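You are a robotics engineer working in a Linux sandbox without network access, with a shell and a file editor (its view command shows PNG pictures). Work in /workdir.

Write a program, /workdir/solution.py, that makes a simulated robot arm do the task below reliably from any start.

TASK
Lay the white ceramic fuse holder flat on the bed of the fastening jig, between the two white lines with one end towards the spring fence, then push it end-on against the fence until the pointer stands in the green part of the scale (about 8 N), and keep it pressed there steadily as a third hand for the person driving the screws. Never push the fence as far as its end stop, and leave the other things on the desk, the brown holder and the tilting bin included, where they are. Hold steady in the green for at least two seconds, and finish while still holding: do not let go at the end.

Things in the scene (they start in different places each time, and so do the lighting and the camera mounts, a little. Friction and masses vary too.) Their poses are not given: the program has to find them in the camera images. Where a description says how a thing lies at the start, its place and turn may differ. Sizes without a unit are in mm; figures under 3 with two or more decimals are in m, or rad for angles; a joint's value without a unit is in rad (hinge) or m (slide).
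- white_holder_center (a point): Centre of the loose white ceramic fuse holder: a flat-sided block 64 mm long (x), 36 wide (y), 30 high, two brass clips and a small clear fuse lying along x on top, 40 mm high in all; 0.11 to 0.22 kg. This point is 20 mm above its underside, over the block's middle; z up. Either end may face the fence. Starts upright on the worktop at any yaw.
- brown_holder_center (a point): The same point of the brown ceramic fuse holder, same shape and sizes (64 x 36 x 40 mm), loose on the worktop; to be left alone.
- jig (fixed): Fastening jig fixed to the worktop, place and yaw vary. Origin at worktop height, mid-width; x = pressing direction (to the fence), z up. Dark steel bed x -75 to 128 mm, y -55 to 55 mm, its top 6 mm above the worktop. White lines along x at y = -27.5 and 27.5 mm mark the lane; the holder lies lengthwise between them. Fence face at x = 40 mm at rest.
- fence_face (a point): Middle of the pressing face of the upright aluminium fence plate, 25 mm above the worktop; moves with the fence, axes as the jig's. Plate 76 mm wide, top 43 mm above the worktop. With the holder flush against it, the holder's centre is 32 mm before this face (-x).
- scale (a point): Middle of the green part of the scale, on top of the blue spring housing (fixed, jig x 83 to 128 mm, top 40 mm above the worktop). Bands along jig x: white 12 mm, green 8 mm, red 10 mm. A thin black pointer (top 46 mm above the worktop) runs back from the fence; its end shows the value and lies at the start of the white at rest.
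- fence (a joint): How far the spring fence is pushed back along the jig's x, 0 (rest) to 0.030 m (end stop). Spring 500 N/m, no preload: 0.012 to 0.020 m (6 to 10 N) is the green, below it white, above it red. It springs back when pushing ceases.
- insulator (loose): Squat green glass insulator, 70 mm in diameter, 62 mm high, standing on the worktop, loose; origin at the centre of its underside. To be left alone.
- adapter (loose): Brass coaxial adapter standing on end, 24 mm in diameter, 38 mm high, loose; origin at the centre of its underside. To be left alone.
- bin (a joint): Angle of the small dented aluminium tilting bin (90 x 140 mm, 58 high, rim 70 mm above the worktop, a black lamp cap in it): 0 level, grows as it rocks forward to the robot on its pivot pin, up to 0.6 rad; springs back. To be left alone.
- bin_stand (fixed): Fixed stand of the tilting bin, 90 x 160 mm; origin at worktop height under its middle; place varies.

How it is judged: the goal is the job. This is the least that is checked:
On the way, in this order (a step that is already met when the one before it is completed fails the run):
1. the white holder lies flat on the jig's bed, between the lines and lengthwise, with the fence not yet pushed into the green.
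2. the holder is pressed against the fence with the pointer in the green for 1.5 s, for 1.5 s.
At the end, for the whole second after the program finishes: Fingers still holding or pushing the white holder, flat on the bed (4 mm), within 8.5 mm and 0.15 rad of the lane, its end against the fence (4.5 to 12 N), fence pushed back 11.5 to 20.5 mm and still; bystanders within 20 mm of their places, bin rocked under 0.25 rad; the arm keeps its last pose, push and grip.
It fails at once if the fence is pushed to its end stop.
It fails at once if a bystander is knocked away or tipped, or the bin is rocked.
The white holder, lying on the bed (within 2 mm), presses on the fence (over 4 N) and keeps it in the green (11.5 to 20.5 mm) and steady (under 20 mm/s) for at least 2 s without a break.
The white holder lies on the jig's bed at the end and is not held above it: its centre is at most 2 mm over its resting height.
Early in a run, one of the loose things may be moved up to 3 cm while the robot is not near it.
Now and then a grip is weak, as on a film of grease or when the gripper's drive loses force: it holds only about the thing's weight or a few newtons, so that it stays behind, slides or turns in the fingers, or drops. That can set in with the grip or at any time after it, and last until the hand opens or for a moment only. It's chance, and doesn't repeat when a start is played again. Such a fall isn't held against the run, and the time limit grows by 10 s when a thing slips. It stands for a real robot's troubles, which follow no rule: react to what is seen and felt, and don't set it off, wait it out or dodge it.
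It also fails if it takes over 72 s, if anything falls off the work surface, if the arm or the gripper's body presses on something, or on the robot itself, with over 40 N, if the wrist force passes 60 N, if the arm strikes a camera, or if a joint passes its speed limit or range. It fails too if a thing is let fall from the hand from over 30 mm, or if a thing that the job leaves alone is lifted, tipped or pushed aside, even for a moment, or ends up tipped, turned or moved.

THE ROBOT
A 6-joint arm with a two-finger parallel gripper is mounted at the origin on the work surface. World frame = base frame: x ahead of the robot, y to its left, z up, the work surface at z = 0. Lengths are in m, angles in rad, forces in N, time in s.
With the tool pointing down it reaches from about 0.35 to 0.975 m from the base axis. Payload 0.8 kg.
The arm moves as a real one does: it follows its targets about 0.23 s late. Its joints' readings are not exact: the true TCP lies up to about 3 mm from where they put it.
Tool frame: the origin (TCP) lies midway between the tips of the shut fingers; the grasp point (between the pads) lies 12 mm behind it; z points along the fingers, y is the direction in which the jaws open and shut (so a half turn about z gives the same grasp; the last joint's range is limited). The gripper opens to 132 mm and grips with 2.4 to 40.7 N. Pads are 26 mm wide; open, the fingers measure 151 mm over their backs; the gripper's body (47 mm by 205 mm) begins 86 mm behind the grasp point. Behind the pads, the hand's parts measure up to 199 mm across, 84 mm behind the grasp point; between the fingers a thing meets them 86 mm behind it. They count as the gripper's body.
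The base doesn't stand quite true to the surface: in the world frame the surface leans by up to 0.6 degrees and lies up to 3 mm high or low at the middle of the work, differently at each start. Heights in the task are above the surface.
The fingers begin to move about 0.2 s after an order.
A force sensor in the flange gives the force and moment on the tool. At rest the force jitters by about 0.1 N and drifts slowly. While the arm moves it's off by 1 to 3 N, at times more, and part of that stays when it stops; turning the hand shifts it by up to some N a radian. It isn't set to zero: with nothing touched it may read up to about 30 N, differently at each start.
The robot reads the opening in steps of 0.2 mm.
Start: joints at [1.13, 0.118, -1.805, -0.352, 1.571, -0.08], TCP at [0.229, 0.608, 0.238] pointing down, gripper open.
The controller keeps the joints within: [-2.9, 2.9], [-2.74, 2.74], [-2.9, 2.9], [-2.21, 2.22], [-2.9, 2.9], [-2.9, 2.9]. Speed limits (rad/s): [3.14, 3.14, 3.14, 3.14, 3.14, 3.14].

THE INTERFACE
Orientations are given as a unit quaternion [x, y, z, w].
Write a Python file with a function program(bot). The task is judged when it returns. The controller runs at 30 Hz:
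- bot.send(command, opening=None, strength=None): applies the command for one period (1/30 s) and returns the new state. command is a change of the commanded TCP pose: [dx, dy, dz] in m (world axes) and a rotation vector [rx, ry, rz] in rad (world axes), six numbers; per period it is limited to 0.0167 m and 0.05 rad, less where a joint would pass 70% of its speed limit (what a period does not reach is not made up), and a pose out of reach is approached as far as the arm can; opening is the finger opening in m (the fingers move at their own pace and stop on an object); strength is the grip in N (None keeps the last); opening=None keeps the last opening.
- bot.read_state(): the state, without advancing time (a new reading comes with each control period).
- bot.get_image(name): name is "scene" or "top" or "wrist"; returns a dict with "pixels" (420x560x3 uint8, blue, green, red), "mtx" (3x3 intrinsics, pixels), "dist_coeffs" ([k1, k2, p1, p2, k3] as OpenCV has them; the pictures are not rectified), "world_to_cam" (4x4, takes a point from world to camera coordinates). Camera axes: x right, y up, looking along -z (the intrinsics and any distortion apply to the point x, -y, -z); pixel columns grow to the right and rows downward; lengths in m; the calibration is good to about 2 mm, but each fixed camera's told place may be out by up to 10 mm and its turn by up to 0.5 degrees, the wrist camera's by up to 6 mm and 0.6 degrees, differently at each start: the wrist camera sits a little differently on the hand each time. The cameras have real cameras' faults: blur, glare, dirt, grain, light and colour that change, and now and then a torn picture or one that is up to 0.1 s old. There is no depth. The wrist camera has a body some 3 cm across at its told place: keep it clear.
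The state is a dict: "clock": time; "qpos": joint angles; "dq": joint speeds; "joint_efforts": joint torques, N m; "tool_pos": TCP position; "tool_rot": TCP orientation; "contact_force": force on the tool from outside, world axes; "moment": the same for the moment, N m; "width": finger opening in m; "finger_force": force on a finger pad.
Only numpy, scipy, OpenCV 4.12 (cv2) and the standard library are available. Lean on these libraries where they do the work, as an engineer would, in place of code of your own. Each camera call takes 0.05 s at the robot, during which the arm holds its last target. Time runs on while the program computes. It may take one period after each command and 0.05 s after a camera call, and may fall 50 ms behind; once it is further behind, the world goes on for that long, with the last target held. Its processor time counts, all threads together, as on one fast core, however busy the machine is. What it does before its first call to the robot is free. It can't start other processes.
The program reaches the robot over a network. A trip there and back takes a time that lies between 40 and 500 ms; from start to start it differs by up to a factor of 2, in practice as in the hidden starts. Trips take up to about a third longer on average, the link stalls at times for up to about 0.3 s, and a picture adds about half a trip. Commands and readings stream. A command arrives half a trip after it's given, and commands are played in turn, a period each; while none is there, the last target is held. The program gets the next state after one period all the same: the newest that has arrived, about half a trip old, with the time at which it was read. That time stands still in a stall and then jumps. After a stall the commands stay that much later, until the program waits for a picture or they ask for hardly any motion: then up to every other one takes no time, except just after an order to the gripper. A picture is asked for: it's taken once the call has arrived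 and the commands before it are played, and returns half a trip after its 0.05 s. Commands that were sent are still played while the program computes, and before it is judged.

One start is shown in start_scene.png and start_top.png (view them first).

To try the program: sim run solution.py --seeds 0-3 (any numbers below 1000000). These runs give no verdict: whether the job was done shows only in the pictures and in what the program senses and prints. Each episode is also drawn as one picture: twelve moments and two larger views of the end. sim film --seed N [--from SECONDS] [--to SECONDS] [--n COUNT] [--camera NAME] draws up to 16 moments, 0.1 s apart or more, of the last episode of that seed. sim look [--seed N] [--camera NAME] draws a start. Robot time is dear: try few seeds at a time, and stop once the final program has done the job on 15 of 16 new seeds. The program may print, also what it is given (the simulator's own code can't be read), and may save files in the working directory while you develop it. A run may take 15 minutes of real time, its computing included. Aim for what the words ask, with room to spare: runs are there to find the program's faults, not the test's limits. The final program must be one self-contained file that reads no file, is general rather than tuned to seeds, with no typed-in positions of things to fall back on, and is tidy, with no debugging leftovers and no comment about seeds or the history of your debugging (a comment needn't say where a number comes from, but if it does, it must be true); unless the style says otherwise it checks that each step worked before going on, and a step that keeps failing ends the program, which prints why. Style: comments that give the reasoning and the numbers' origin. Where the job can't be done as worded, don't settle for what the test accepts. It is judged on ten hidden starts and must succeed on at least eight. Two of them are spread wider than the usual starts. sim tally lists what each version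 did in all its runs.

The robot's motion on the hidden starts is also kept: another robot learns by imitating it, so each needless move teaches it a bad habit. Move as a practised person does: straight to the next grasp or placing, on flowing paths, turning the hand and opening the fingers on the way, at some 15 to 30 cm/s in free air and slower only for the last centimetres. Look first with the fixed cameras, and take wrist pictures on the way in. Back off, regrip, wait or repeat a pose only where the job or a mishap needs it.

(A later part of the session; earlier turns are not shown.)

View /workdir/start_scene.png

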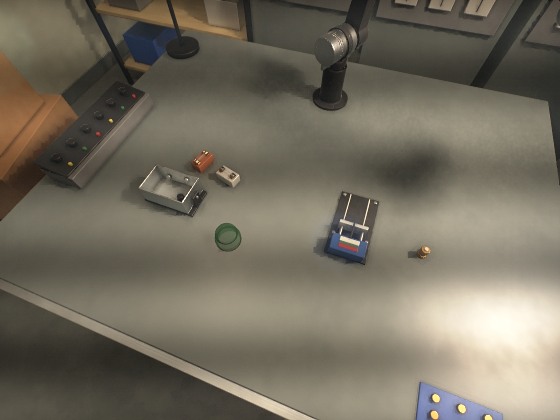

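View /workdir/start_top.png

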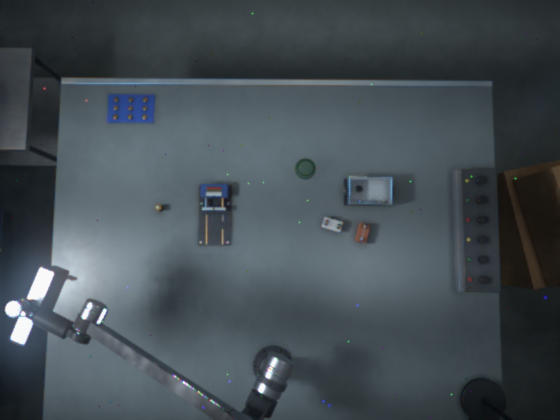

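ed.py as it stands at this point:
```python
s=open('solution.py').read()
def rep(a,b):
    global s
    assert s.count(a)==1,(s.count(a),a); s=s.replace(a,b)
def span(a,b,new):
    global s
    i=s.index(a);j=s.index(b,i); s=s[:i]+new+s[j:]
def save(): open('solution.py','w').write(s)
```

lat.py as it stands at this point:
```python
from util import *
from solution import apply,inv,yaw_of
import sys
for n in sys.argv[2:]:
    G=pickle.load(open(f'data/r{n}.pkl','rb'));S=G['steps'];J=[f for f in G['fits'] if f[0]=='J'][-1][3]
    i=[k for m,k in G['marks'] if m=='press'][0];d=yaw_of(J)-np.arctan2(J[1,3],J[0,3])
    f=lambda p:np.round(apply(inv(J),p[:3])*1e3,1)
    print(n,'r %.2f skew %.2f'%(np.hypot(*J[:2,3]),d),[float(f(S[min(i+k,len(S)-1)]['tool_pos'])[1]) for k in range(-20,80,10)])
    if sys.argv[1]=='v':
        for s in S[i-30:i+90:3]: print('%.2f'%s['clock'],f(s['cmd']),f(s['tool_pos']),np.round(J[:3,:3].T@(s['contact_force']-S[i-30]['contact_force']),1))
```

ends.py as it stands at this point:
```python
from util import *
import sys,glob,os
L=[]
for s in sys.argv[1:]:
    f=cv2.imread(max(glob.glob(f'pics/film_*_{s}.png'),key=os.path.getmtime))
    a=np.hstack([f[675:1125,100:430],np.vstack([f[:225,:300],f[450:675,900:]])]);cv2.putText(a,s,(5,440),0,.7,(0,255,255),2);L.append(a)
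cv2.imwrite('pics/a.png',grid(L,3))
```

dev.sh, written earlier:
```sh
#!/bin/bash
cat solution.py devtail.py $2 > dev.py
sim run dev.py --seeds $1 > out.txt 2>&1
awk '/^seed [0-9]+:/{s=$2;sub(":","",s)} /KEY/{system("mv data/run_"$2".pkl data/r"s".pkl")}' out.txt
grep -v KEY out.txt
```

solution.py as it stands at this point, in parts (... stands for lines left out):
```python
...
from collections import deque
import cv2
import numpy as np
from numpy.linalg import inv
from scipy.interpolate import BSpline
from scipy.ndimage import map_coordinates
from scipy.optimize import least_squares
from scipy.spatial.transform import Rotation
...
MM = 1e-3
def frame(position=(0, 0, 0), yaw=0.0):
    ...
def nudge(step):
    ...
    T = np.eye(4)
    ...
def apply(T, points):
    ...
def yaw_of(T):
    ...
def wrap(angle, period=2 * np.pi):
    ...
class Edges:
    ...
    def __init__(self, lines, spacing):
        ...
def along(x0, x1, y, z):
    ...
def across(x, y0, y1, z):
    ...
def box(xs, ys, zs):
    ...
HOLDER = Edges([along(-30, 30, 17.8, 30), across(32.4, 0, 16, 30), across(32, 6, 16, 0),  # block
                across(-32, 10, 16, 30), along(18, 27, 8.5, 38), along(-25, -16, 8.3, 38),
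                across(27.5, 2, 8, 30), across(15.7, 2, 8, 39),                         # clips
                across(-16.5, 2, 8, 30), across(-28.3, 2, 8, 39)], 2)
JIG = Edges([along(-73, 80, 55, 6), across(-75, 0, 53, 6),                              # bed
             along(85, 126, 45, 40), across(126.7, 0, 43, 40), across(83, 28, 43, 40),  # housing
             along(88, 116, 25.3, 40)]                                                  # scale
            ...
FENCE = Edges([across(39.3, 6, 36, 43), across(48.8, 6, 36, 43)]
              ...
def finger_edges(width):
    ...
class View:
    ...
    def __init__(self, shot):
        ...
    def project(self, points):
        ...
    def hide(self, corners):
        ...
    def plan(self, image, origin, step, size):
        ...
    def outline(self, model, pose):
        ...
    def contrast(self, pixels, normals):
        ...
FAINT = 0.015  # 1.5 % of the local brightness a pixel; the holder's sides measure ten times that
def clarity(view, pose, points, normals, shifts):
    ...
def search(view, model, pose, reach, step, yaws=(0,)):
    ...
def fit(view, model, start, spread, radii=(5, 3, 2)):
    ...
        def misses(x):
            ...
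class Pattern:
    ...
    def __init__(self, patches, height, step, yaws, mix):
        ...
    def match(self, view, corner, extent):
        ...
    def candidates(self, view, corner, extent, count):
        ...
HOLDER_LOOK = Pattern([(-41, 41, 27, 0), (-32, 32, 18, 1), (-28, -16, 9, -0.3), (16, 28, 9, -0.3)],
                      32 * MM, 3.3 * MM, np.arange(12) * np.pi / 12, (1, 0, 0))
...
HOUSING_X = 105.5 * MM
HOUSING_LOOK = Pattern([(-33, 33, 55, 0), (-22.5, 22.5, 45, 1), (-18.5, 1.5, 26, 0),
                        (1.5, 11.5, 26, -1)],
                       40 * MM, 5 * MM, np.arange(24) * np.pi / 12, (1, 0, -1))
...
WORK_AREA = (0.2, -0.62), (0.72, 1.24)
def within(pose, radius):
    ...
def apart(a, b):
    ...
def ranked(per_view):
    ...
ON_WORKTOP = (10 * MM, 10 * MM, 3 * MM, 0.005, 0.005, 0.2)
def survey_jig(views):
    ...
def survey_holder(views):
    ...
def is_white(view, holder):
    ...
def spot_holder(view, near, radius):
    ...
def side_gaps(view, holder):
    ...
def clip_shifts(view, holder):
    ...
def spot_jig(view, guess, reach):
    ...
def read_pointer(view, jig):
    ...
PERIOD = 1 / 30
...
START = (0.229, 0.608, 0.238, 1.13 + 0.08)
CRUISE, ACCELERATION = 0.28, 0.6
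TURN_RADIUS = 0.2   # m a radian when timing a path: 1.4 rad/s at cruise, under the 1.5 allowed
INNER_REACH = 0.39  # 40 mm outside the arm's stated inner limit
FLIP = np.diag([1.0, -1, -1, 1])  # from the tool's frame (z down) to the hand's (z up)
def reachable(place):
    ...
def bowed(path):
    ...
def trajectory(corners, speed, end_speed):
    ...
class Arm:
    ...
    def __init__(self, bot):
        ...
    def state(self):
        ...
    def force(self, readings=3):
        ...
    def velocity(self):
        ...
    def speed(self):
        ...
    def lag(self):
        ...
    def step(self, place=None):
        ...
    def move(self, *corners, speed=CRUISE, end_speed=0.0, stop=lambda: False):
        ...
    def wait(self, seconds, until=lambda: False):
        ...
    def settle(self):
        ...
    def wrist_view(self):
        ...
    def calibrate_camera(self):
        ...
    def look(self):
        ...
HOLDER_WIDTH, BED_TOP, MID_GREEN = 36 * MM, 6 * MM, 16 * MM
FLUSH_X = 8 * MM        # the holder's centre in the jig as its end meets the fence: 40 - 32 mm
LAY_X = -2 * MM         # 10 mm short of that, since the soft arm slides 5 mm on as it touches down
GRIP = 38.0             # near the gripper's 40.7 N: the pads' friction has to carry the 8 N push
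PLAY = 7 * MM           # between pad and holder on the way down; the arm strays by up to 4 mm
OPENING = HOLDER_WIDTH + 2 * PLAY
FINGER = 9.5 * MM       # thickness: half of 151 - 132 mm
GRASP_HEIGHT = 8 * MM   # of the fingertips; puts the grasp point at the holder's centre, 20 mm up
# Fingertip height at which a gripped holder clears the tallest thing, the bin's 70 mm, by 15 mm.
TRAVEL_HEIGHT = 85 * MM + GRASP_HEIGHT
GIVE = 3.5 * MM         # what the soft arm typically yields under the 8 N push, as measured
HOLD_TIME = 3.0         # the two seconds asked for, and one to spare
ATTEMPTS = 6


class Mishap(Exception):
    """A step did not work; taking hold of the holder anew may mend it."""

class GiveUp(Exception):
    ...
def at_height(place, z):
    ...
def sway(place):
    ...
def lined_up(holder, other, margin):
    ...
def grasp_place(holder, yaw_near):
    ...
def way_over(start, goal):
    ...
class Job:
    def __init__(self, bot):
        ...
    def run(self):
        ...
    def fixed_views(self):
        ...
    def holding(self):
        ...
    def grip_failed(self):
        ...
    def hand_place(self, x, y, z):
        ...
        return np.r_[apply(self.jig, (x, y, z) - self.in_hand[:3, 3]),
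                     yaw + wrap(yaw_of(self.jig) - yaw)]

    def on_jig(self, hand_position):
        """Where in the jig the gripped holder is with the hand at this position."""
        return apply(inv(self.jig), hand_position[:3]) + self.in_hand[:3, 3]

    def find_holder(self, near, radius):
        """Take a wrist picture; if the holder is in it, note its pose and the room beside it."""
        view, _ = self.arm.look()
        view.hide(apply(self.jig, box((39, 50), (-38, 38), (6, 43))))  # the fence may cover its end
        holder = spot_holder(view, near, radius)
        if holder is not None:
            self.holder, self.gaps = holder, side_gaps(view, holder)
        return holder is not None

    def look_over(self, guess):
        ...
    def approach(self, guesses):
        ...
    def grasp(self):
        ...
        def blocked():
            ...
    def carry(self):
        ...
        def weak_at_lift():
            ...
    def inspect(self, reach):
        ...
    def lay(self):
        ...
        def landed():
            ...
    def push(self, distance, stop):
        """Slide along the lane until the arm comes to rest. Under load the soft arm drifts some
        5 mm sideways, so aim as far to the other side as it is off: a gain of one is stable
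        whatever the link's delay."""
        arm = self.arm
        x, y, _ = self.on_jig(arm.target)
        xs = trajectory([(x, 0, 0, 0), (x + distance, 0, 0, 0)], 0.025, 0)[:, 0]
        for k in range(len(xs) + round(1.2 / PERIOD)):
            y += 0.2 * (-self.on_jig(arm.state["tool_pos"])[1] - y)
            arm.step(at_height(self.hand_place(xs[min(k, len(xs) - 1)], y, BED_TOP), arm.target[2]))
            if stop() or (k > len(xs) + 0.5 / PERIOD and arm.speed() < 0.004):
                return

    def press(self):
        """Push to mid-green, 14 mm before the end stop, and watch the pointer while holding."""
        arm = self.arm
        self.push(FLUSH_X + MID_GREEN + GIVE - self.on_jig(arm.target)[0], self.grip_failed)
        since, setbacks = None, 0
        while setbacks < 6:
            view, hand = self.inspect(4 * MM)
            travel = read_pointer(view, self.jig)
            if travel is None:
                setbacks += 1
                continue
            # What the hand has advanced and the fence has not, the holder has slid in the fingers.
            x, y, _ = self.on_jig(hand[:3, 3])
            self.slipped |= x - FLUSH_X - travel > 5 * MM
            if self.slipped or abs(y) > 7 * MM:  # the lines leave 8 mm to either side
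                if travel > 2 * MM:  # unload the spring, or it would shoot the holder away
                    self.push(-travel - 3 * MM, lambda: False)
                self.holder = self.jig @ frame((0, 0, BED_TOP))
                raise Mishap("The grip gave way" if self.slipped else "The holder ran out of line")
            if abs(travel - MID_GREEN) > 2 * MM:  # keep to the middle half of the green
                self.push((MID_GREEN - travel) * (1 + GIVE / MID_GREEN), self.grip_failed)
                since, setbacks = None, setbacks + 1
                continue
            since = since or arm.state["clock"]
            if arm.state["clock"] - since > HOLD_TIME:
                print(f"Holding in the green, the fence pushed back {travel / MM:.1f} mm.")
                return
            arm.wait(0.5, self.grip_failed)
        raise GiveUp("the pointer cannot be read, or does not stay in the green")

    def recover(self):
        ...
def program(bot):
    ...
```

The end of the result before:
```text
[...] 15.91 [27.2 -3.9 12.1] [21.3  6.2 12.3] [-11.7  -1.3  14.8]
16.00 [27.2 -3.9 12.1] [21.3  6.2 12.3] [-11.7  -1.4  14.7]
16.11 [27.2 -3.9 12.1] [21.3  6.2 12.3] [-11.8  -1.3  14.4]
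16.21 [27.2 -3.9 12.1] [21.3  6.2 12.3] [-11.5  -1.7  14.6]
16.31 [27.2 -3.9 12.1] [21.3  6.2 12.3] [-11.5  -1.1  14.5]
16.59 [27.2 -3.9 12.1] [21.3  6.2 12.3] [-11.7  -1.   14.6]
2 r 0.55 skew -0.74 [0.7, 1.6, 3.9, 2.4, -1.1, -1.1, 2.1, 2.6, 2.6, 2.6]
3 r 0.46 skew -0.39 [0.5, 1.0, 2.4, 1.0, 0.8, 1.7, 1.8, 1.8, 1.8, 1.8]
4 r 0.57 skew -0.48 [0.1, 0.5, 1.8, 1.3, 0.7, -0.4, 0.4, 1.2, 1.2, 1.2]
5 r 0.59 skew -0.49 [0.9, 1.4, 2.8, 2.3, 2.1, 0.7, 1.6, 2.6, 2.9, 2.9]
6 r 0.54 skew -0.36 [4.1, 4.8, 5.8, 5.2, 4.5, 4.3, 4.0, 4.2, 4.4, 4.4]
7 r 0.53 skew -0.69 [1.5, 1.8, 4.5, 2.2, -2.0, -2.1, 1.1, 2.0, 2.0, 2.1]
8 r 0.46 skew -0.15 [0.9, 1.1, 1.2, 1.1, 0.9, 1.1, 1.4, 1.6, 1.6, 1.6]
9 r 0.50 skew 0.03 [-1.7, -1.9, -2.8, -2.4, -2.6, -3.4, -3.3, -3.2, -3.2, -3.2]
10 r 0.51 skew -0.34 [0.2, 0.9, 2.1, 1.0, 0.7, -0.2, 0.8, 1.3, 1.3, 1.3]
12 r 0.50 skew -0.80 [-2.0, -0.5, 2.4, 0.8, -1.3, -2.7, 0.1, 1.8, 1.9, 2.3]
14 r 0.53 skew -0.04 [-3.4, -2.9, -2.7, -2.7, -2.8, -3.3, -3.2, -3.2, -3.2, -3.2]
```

```bash
cd /workdir; grep -c "lead" solution.py; python3 - <<'E'
from ed import *
rep('''        for k in range(len(xs) + round(1.2 / PERIOD)):
            y += 0.2 * (-self.on_jig''','''        # While friction holds the base joint, the hand runs along the arm instead of the lane.
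        # Leading the target the way that joint has to turn frees it sooner.
        skew = wrap(yaw_of(self.jig) - np.arctan2(arm.target[1], arm.target[0]))
        lead = np.clip(0.6 * skew * distance, -4.5 * MM, 4.5 * MM)
        for k in range(len(xs) + round(1.2 / PERIOD)):
            y += 0.2 * (lead - self.on_jig''')
save()
E
./dev.sh 101 | grep -E "pointer|Hold|again|Stop"; ./dev.sh 12 | grep -E "pointer|Hold|again|Stop"; python3 lat.py s 101 12
```

```text
0
    15.1 pointer 14.5 onjig [21.9  0.7  4.3] ff 38
    Holding in the green, the fence pushed back 14.8 mm.
    15.1 pointer 9.5 onjig [17.3  2.7  5.7] ff 38
    16.3 pointer 13.8 onjig [21.2  2.8  6.1] ff 38
    17.3 pointer 16.8 onjig [24.4  3.1  6. ] ff 38
    Holding in the green, the fence pushed back 17.0 mm.
101 r 0.61 skew -0.31 [0.2, -0.5, -0.0, -0.1, -0.0, 0.3, 0.4, 0.5, 0.5, 0.5]
12 r 0.50 skew -0.80 [1.9, 2.5, 5.3, 3.5, -1.2, -3.8, -0.9, 2.6, 2.8, 2.8]
```

```bash
cd /workdir; python3 - <<'E'
from ed import *
rep("GIVE = 3.5 * MM         # what the soft arm typically yields under the 8 N push, as measured\n","")
rep('''        skew = wrap(yaw_of(self.jig) - np.arctan2(arm.target[1], arm.target[0]))
        lead = np.clip(0.6 * skew * distance''','''        lead = np.clip(0.6 * self.skew() * distance''')
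rep('''    def find_holder(self''','''    def skew(self):
        """Angle of the lane to the line from the robot's base."""
        return wrap(yaw_of(self.jig) - np.arctan2(self.jig[1, 3], self.jig[0, 3]))

    def find_holder(self''')
rep('''        self.push(FLUSH_X + MID_GREEN + GIVE''','''        # Under 8 N the arm was measured to yield 3 mm along itself, and 9 mm at a skew of 0.8 rad.
        give = min(3 + 11 * np.sin(self.skew()) ** 2, 9) * MM
        self.push(FLUSH_X + MID_GREEN + give''')
rep("(1 + GIVE / MID_GREEN)","(1 + give / MID_GREEN)")
save()
E
awk 'length>100{print FNR": "length}' solution.py; sim run solution.py --seeds 200-207 | grep -v -E "drawn|printed"; python3 ends.py {200..207}
```

View /workdir/pics/a.png

```text
seed 200: ran (18.69 s, 0.51 s of it while the program computed)
  peaks (forces smoothed over 0.04 s; joint_speed as a share of its limit): {'wrist_N': 19.39, 'joint_speed': 0.41}
    Holding in the green, the fence pushed back 16.2 mm.
seed 201: ran (19.57 s, 0.52 s of it while the program computed)
  peaks (forces smoothed over 0.04 s; joint_speed as a share of its limit): {'wrist_N': 19.16, 'joint_speed': 0.19}
    Holding in the green, the fence pushed back 14.8 mm.
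seed 202: ran (20.28 s, 0.53 s of it while the program computed)
  peaks (forces smoothed over 0.04 s; joint_speed as a share of its limit): {'wrist_N': 19.3, 'joint_speed': 0.2}
    Holding in the green, the fence pushed back 17.2 mm.
seed 203: ran (20.07 s, 0.52 s of it while the program computed)
  peaks (forces smoothed over 0.04 s; joint_speed as a share of its limit): {'wrist_N': 18.63, 'joint_speed': 0.38}
    Holding in the green, the fence pushed back 16.5 mm.
seed 204: ran (19.05 s, 0.53 s of it while the program computed)
  peaks (forces smoothed over 0.04 s; joint_speed as a share of its limit): {'wrist_N': 16.73, 'joint_speed': 0.41}
    Holding in the green, the fence pushed back 16.0 mm.
seed 205: ran (19.54 s, 0.53 s of it while the program computed)
  peaks (forces smoothed over 0.04 s; joint_speed as a share of its limit): {'wrist_N': 17.44, 'joint_speed': 0.43}
    Holding in the green, the fence pushed back 15.2 mm.
seed 206: ran (19.92 s, 0.53 s of it while the program computed)
  peaks (forces smoothed over 0.04 s; joint_speed as a share of its limit): {'wrist_N': 16.42, 'joint_speed': 0.33}
    Holding in the green, the fence pushed back 14.2 mm.
seed 207: ran (20.68 s, 0.53 s of it while the program computed)
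  peaks (forces smoothed over 0.04 s; joint_speed as a share of its limit): {'wrist_N': 15.88, 'joint_speed': 0.21}
    Holding in the green, the fence pushed back 17.5 mm.
8 run
```

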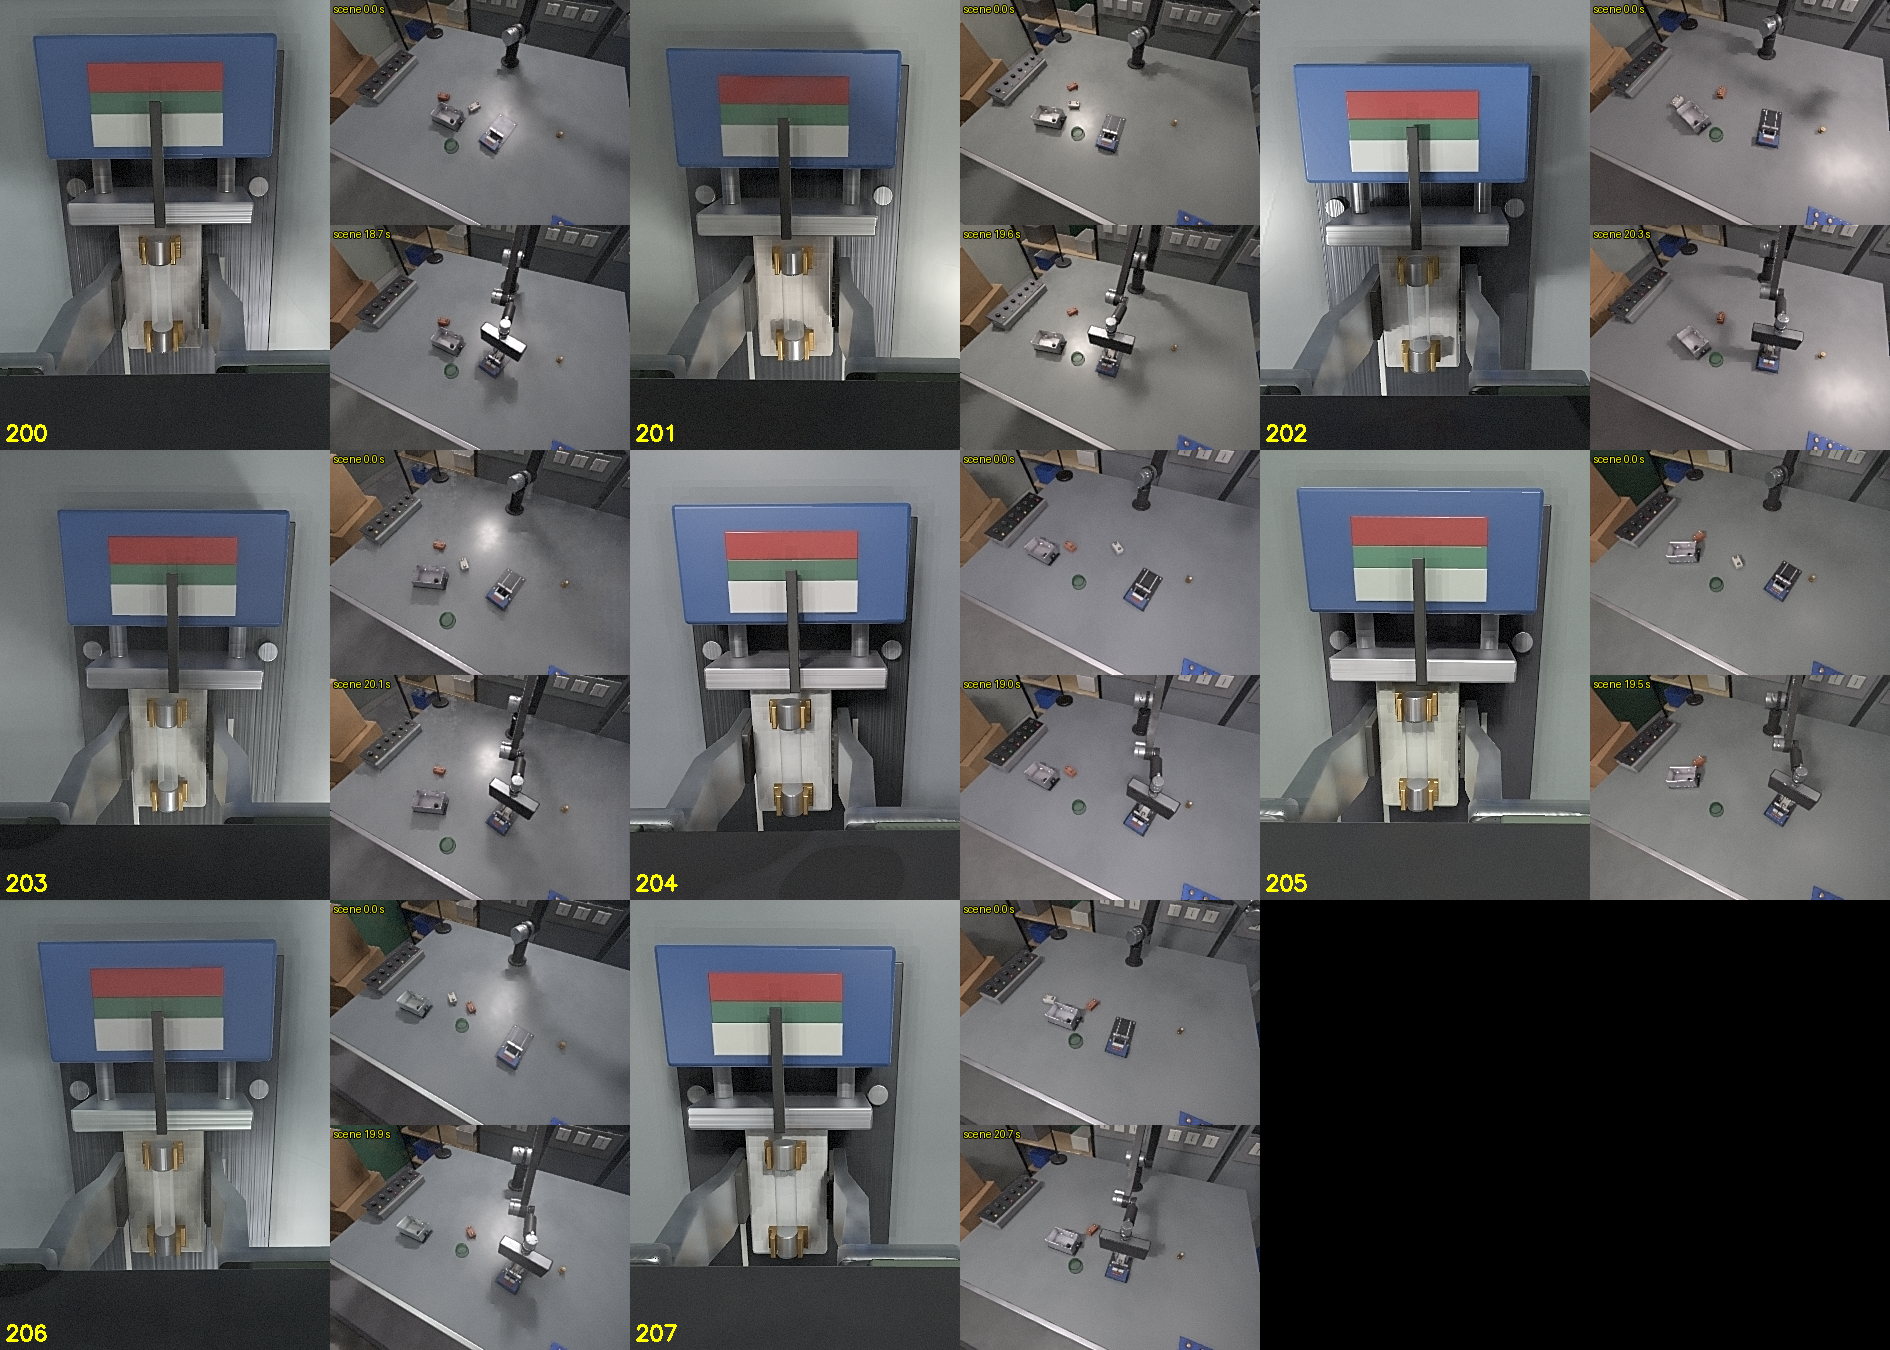

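```bash
cd /workdir; f=$(sim film --seed 202 --from 6 --to 10 --n 12 --camera wrist | awk '{print $2}'); cp $f pics/b.png; sim run solution.py --seeds 208-215 | grep -v -E "drawn|printed"; python3 ends.py {208..215}
```

View /workdir/pics/b.png

View /workdir/pics/a.png

```text
seed 208: ran (19.02 s, 0.53 s of it while the program computed)
  peaks (forces smoothed over 0.04 s; joint_speed as a share of its limit): {'wrist_N': 17.16, 'joint_speed': 0.21}
    Holding in the green, the fence pushed back 16.5 mm.
seed 209: ran (18.79 s, 0.54 s of it while the program computed)
  peaks (forces smoothed over 0.04 s; joint_speed as a share of its limit): {'wrist_N': 17.53, 'joint_speed': 0.21}
    Holding in the green, the fence pushed back 15.5 mm.
seed 210: ran (20.21 s, 0.54 s of it while the program computed)
  peaks (forces smoothed over 0.04 s; joint_speed as a share of its limit): {'wrist_N': 20.02, 'joint_speed': 0.2}
    Holding in the green, the fence pushed back 15.8 mm.
seed 211: ran (18.51 s, 0.52 s of it while the program computed)
  peaks (forces smoothed over 0.04 s; joint_speed as a share of its limit): {'wrist_N': 14.97, 'joint_speed': 0.36}
    Holding in the green, the fence pushed back 17.2 mm.
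seed 212: ran (23.9 s, 0.52 s of it while the program computed)
  peaks (forces smoothed over 0.04 s; joint_speed as a share of its limit): {'wrist_N': 19.54, 'joint_speed': 0.26}
    Holding in the green, the fence pushed back 16.2 mm.
seed 213: ran (19.22 s, 0.54 s of it while the program computed)
  peaks (forces smoothed over 0.04 s; joint_speed as a share of its limit): {'wrist_N': 18.54, 'joint_speed': 0.4}
    Holding in the green, the fence pushed back 16.0 mm.
seed 214: ran (23.14 s, 0.52 s of it while the program computed)
  peaks (forces smoothed over 0.04 s; joint_speed as a share of its limit): {'wrist_N': 25.27, 'joint_speed': 0.35}
    The holder may have shifted in the fingers; taking hold again.
    Holding in the green, the fence pushed back 16.0 mm.
seed 215: ran (23.54 s, 0.52 s of it while the program computed)
  peaks (forces smoothed over 0.04 s; joint_speed as a share of its limit): {'wrist_N': 20.88, 'joint_speed': 0.46}
    The holder may have shifted in the fingers; taking hold again.
    Holding in the green, the fence pushed back 15.8 mm.
8 run
```

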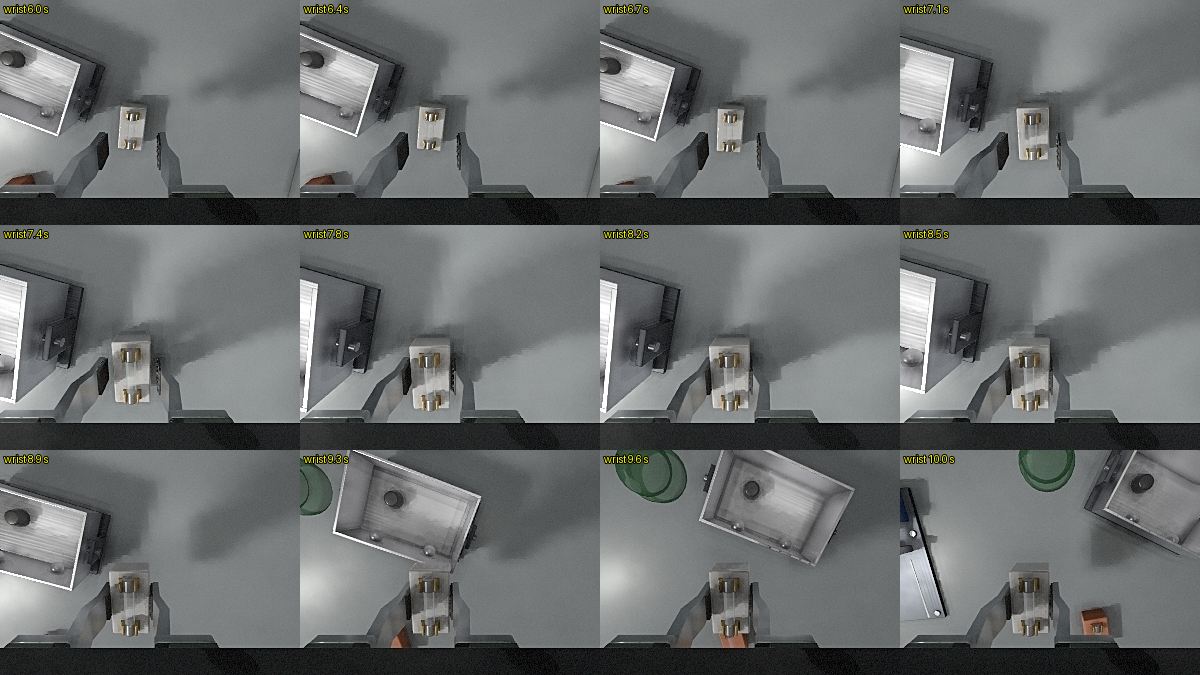

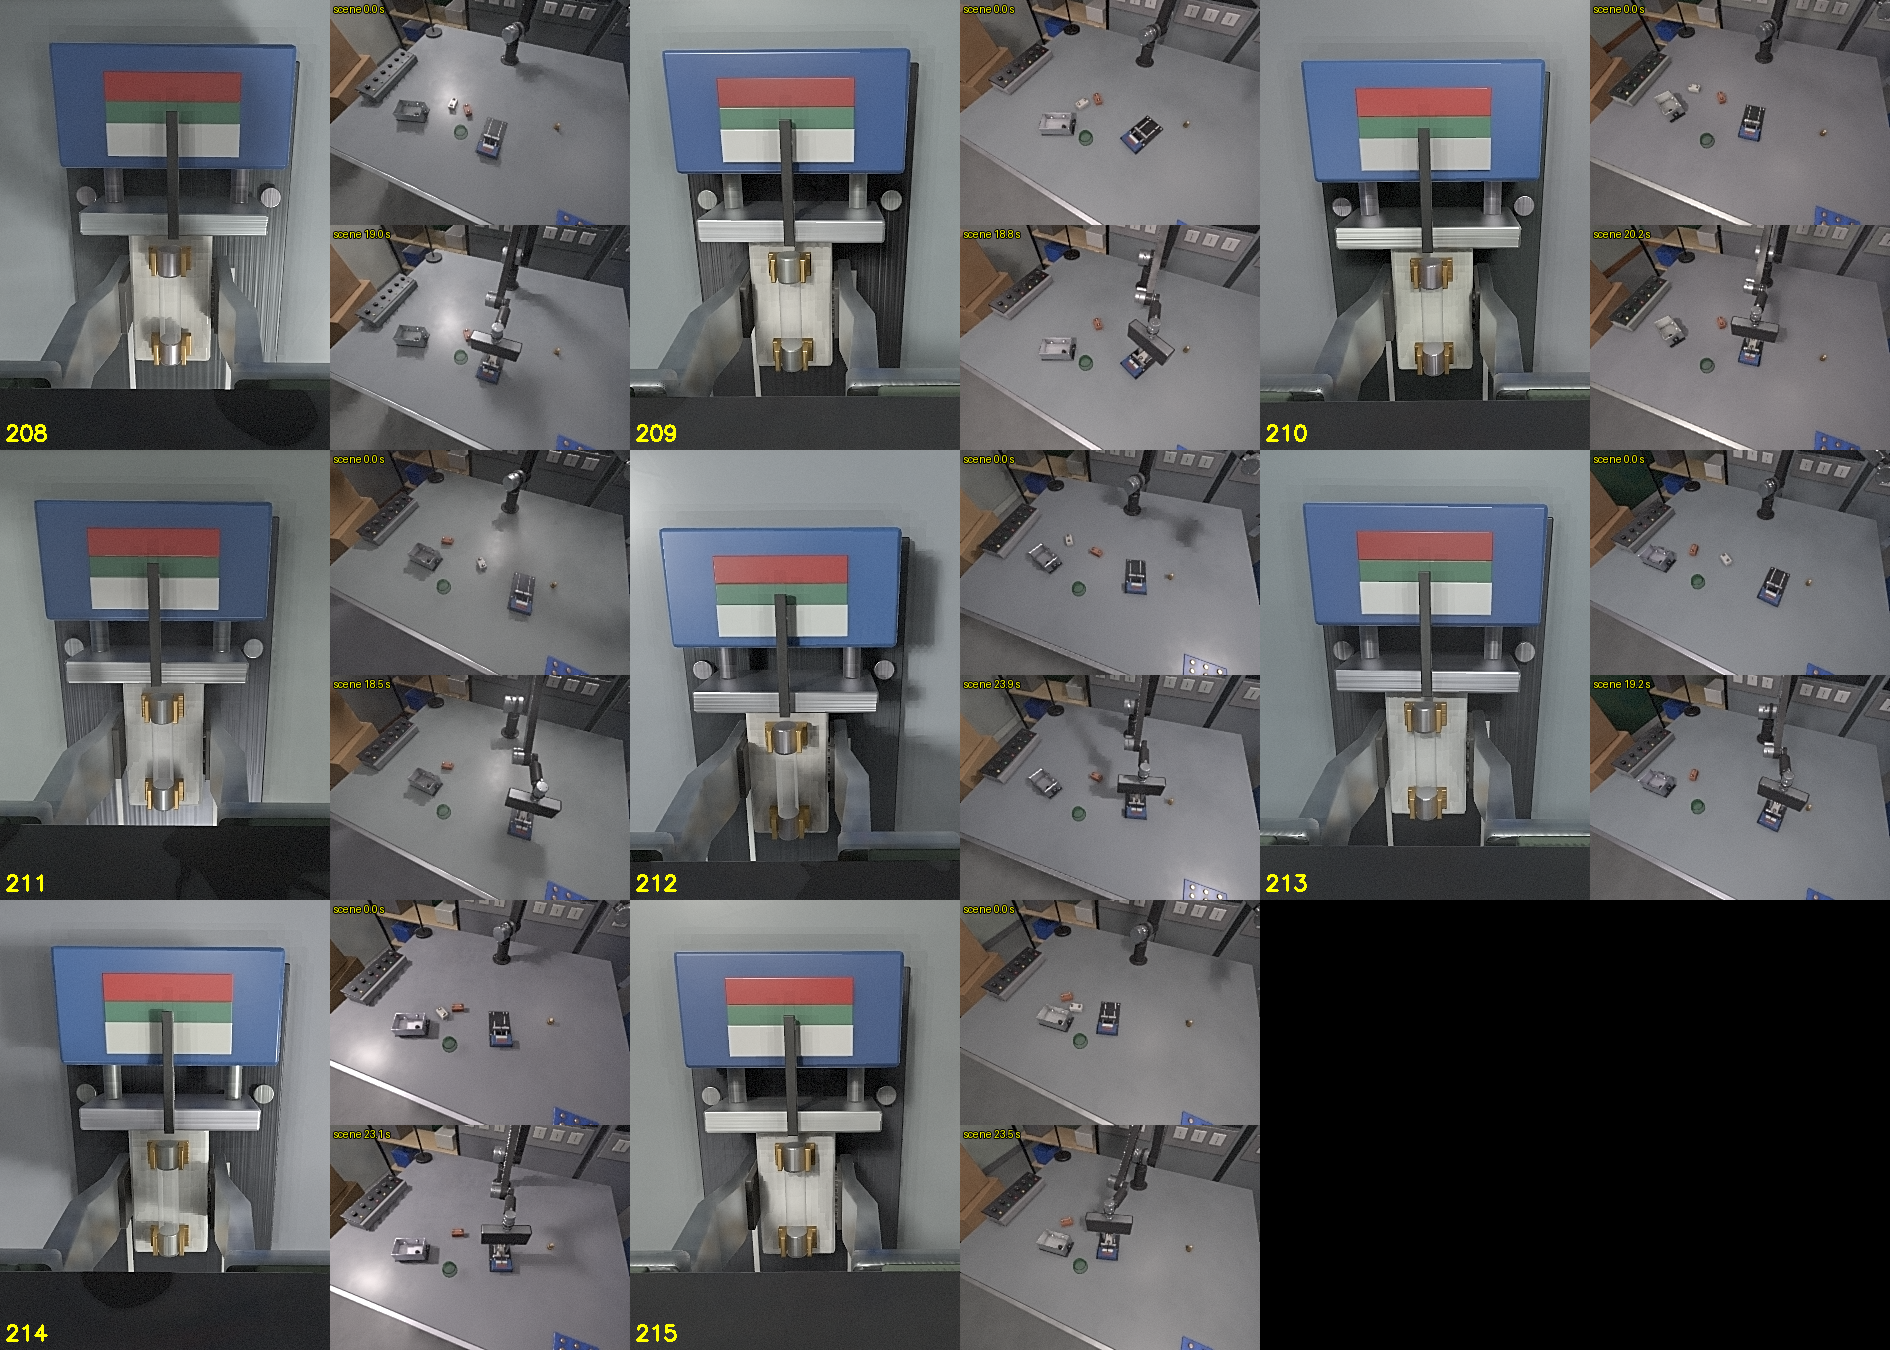

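```bash
cd /workdir; for s in 214 215; do f=$(sim film --seed $s --from 7 --to 15.4 --n 8 --camera wrist | awk '{print $2}'); cp $f pics/w$s.png; done; f=$(sim film --seed 212 --from 6 --to 20 --n 8 --camera wrist | awk '{print $2}'); cp $f pics/w212.png; python3 -c "
import cv2,numpy as np
cv2.imwrite('pics/b.png',cv2.resize(np.vstack([cv2.imread(f'pics/w{s}.png') for s in (214,215,212)]),None,fx=1.4,fy=1.4))"; sim tally | tail -25
```

View /workdir/pics/b.png

```text
versions 1-3: 19 runs
version 4, dev.py: 6 runs, on seeds 0-5; peak wrist force 22 N, highest fall 0 mm, largest shift of a thing to be left alone 0 mm
version 5, dev.py: 3 runs, on seeds 2-4; peak wrist force 20 N, highest fall 0 mm, largest shift of a thing to be left alone 0 mm
version 6, dev.py: 6 runs, on seeds 5-10; peak wrist force 20 N, highest fall 0 mm, largest shift of a thing to be left alone 0 mm
version 7, dev.py: 1 runs, on seeds 11; peak wrist force 17 N, highest fall 64 mm, largest shift of a thing to be left alone 0 mm
version 8, dev.py: 1 runs, on seeds 12; peak wrist force 20 N, highest fall 0 mm, largest shift of a thing to be left alone 0 mm
version 9, dev.py: 1 runs, on seeds 13; peak wrist force 17 N, highest fall 0 mm, largest shift of a thing to be left alone 0 mm
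version 10, dev.py: 1 runs, on seeds 14; peak wrist force 18 N, highest fall 0 mm, largest shift of a thing to be left alone 0 mm
version 11, dev.py: 1 runs, on seeds 5; peak wrist force 17 N, highest fall 0 mm, largest shift of a thing to be left alone 0 mm
version 12, solution.py: 8 runs, on seeds 100-107; peak wrist force 21 N, highest fall 0 mm, largest shift of a thing to be left alone 0 mm
version 13, dev.py: 1 runs, on seeds 101; peak wrist force 17 N, highest fall 0 mm, largest shift of a thing to be left alone 0 mm
version 14, dev.py: 2 runs, on seeds 12,101; peak wrist force 21 N, highest fall 0 mm, largest shift of a thing to be left alone 0 mm
version 15, solution.py as it stands: 16 runs, on seeds 200-215; peak wrist force 25 N, highest fall 0 mm, largest shift of a thing to be left alone 0 mm
```

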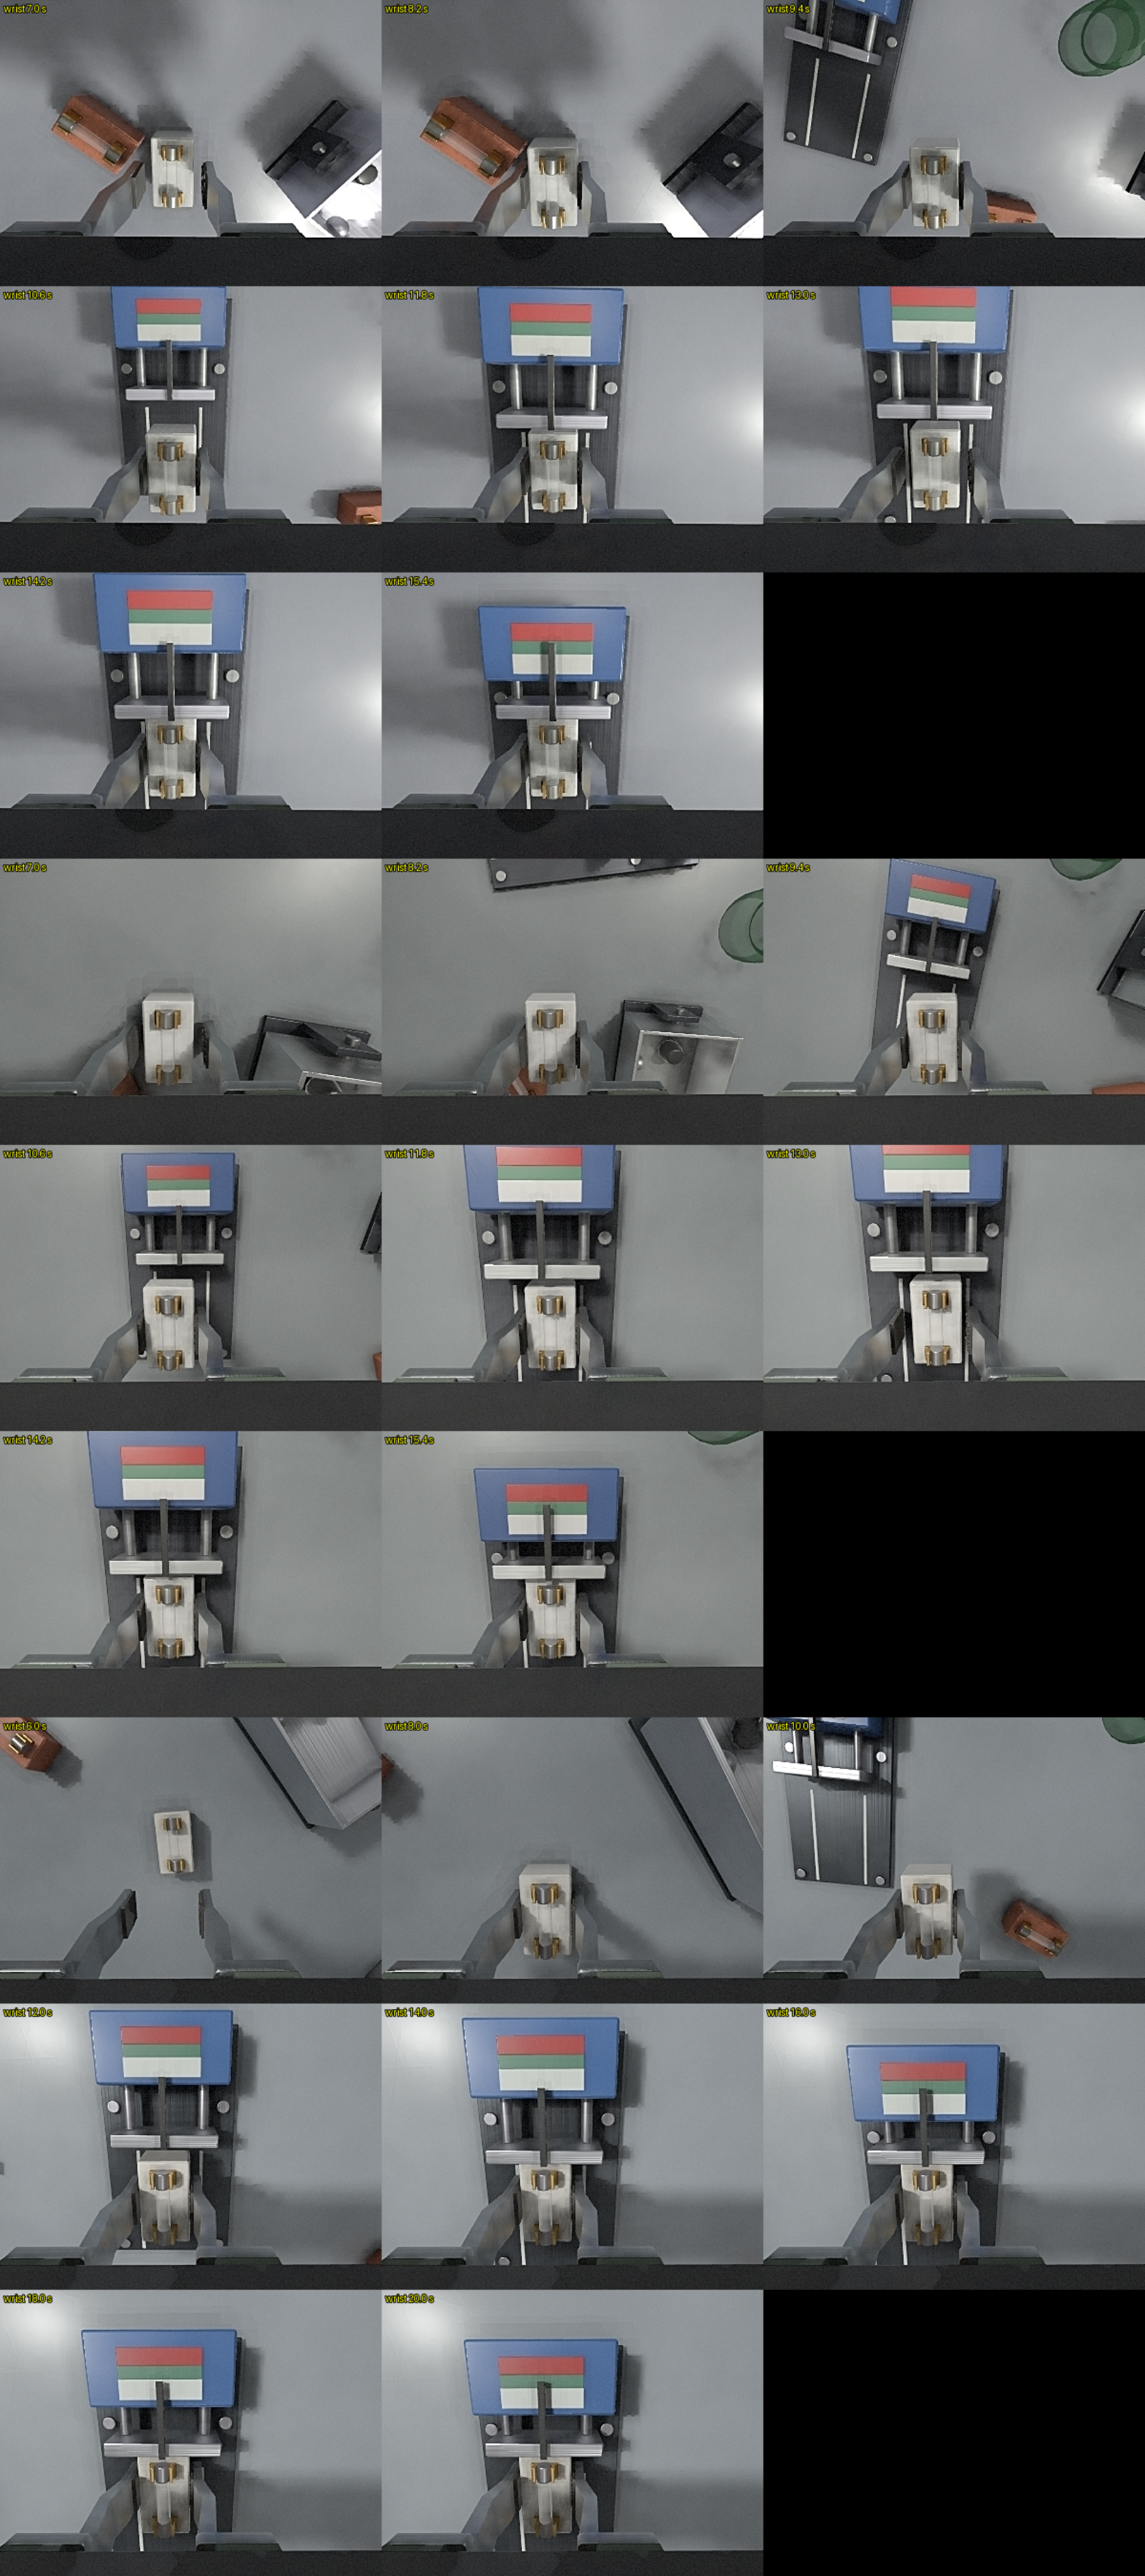

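```bash
cd /workdir; mkdir -p dev_files; for f in *.py *.sh out.txt data; do [ $f != solution.py ] && mv $f dev_files/; done; rm -rf __pycache__; grep -n -i -E "seed|open\(|pickle|imwrite" solution.py; sim tally | tail -1; ls
```

```text
version 15, solution.py as it stands: 16 runs, on seeds 200-215; peak wrist force 25 N, highest fall 0 mm, largest shift of a thing to be left alone 0 mm
dev_files
pics
solution.py
start_scene.png
start_top.png
```

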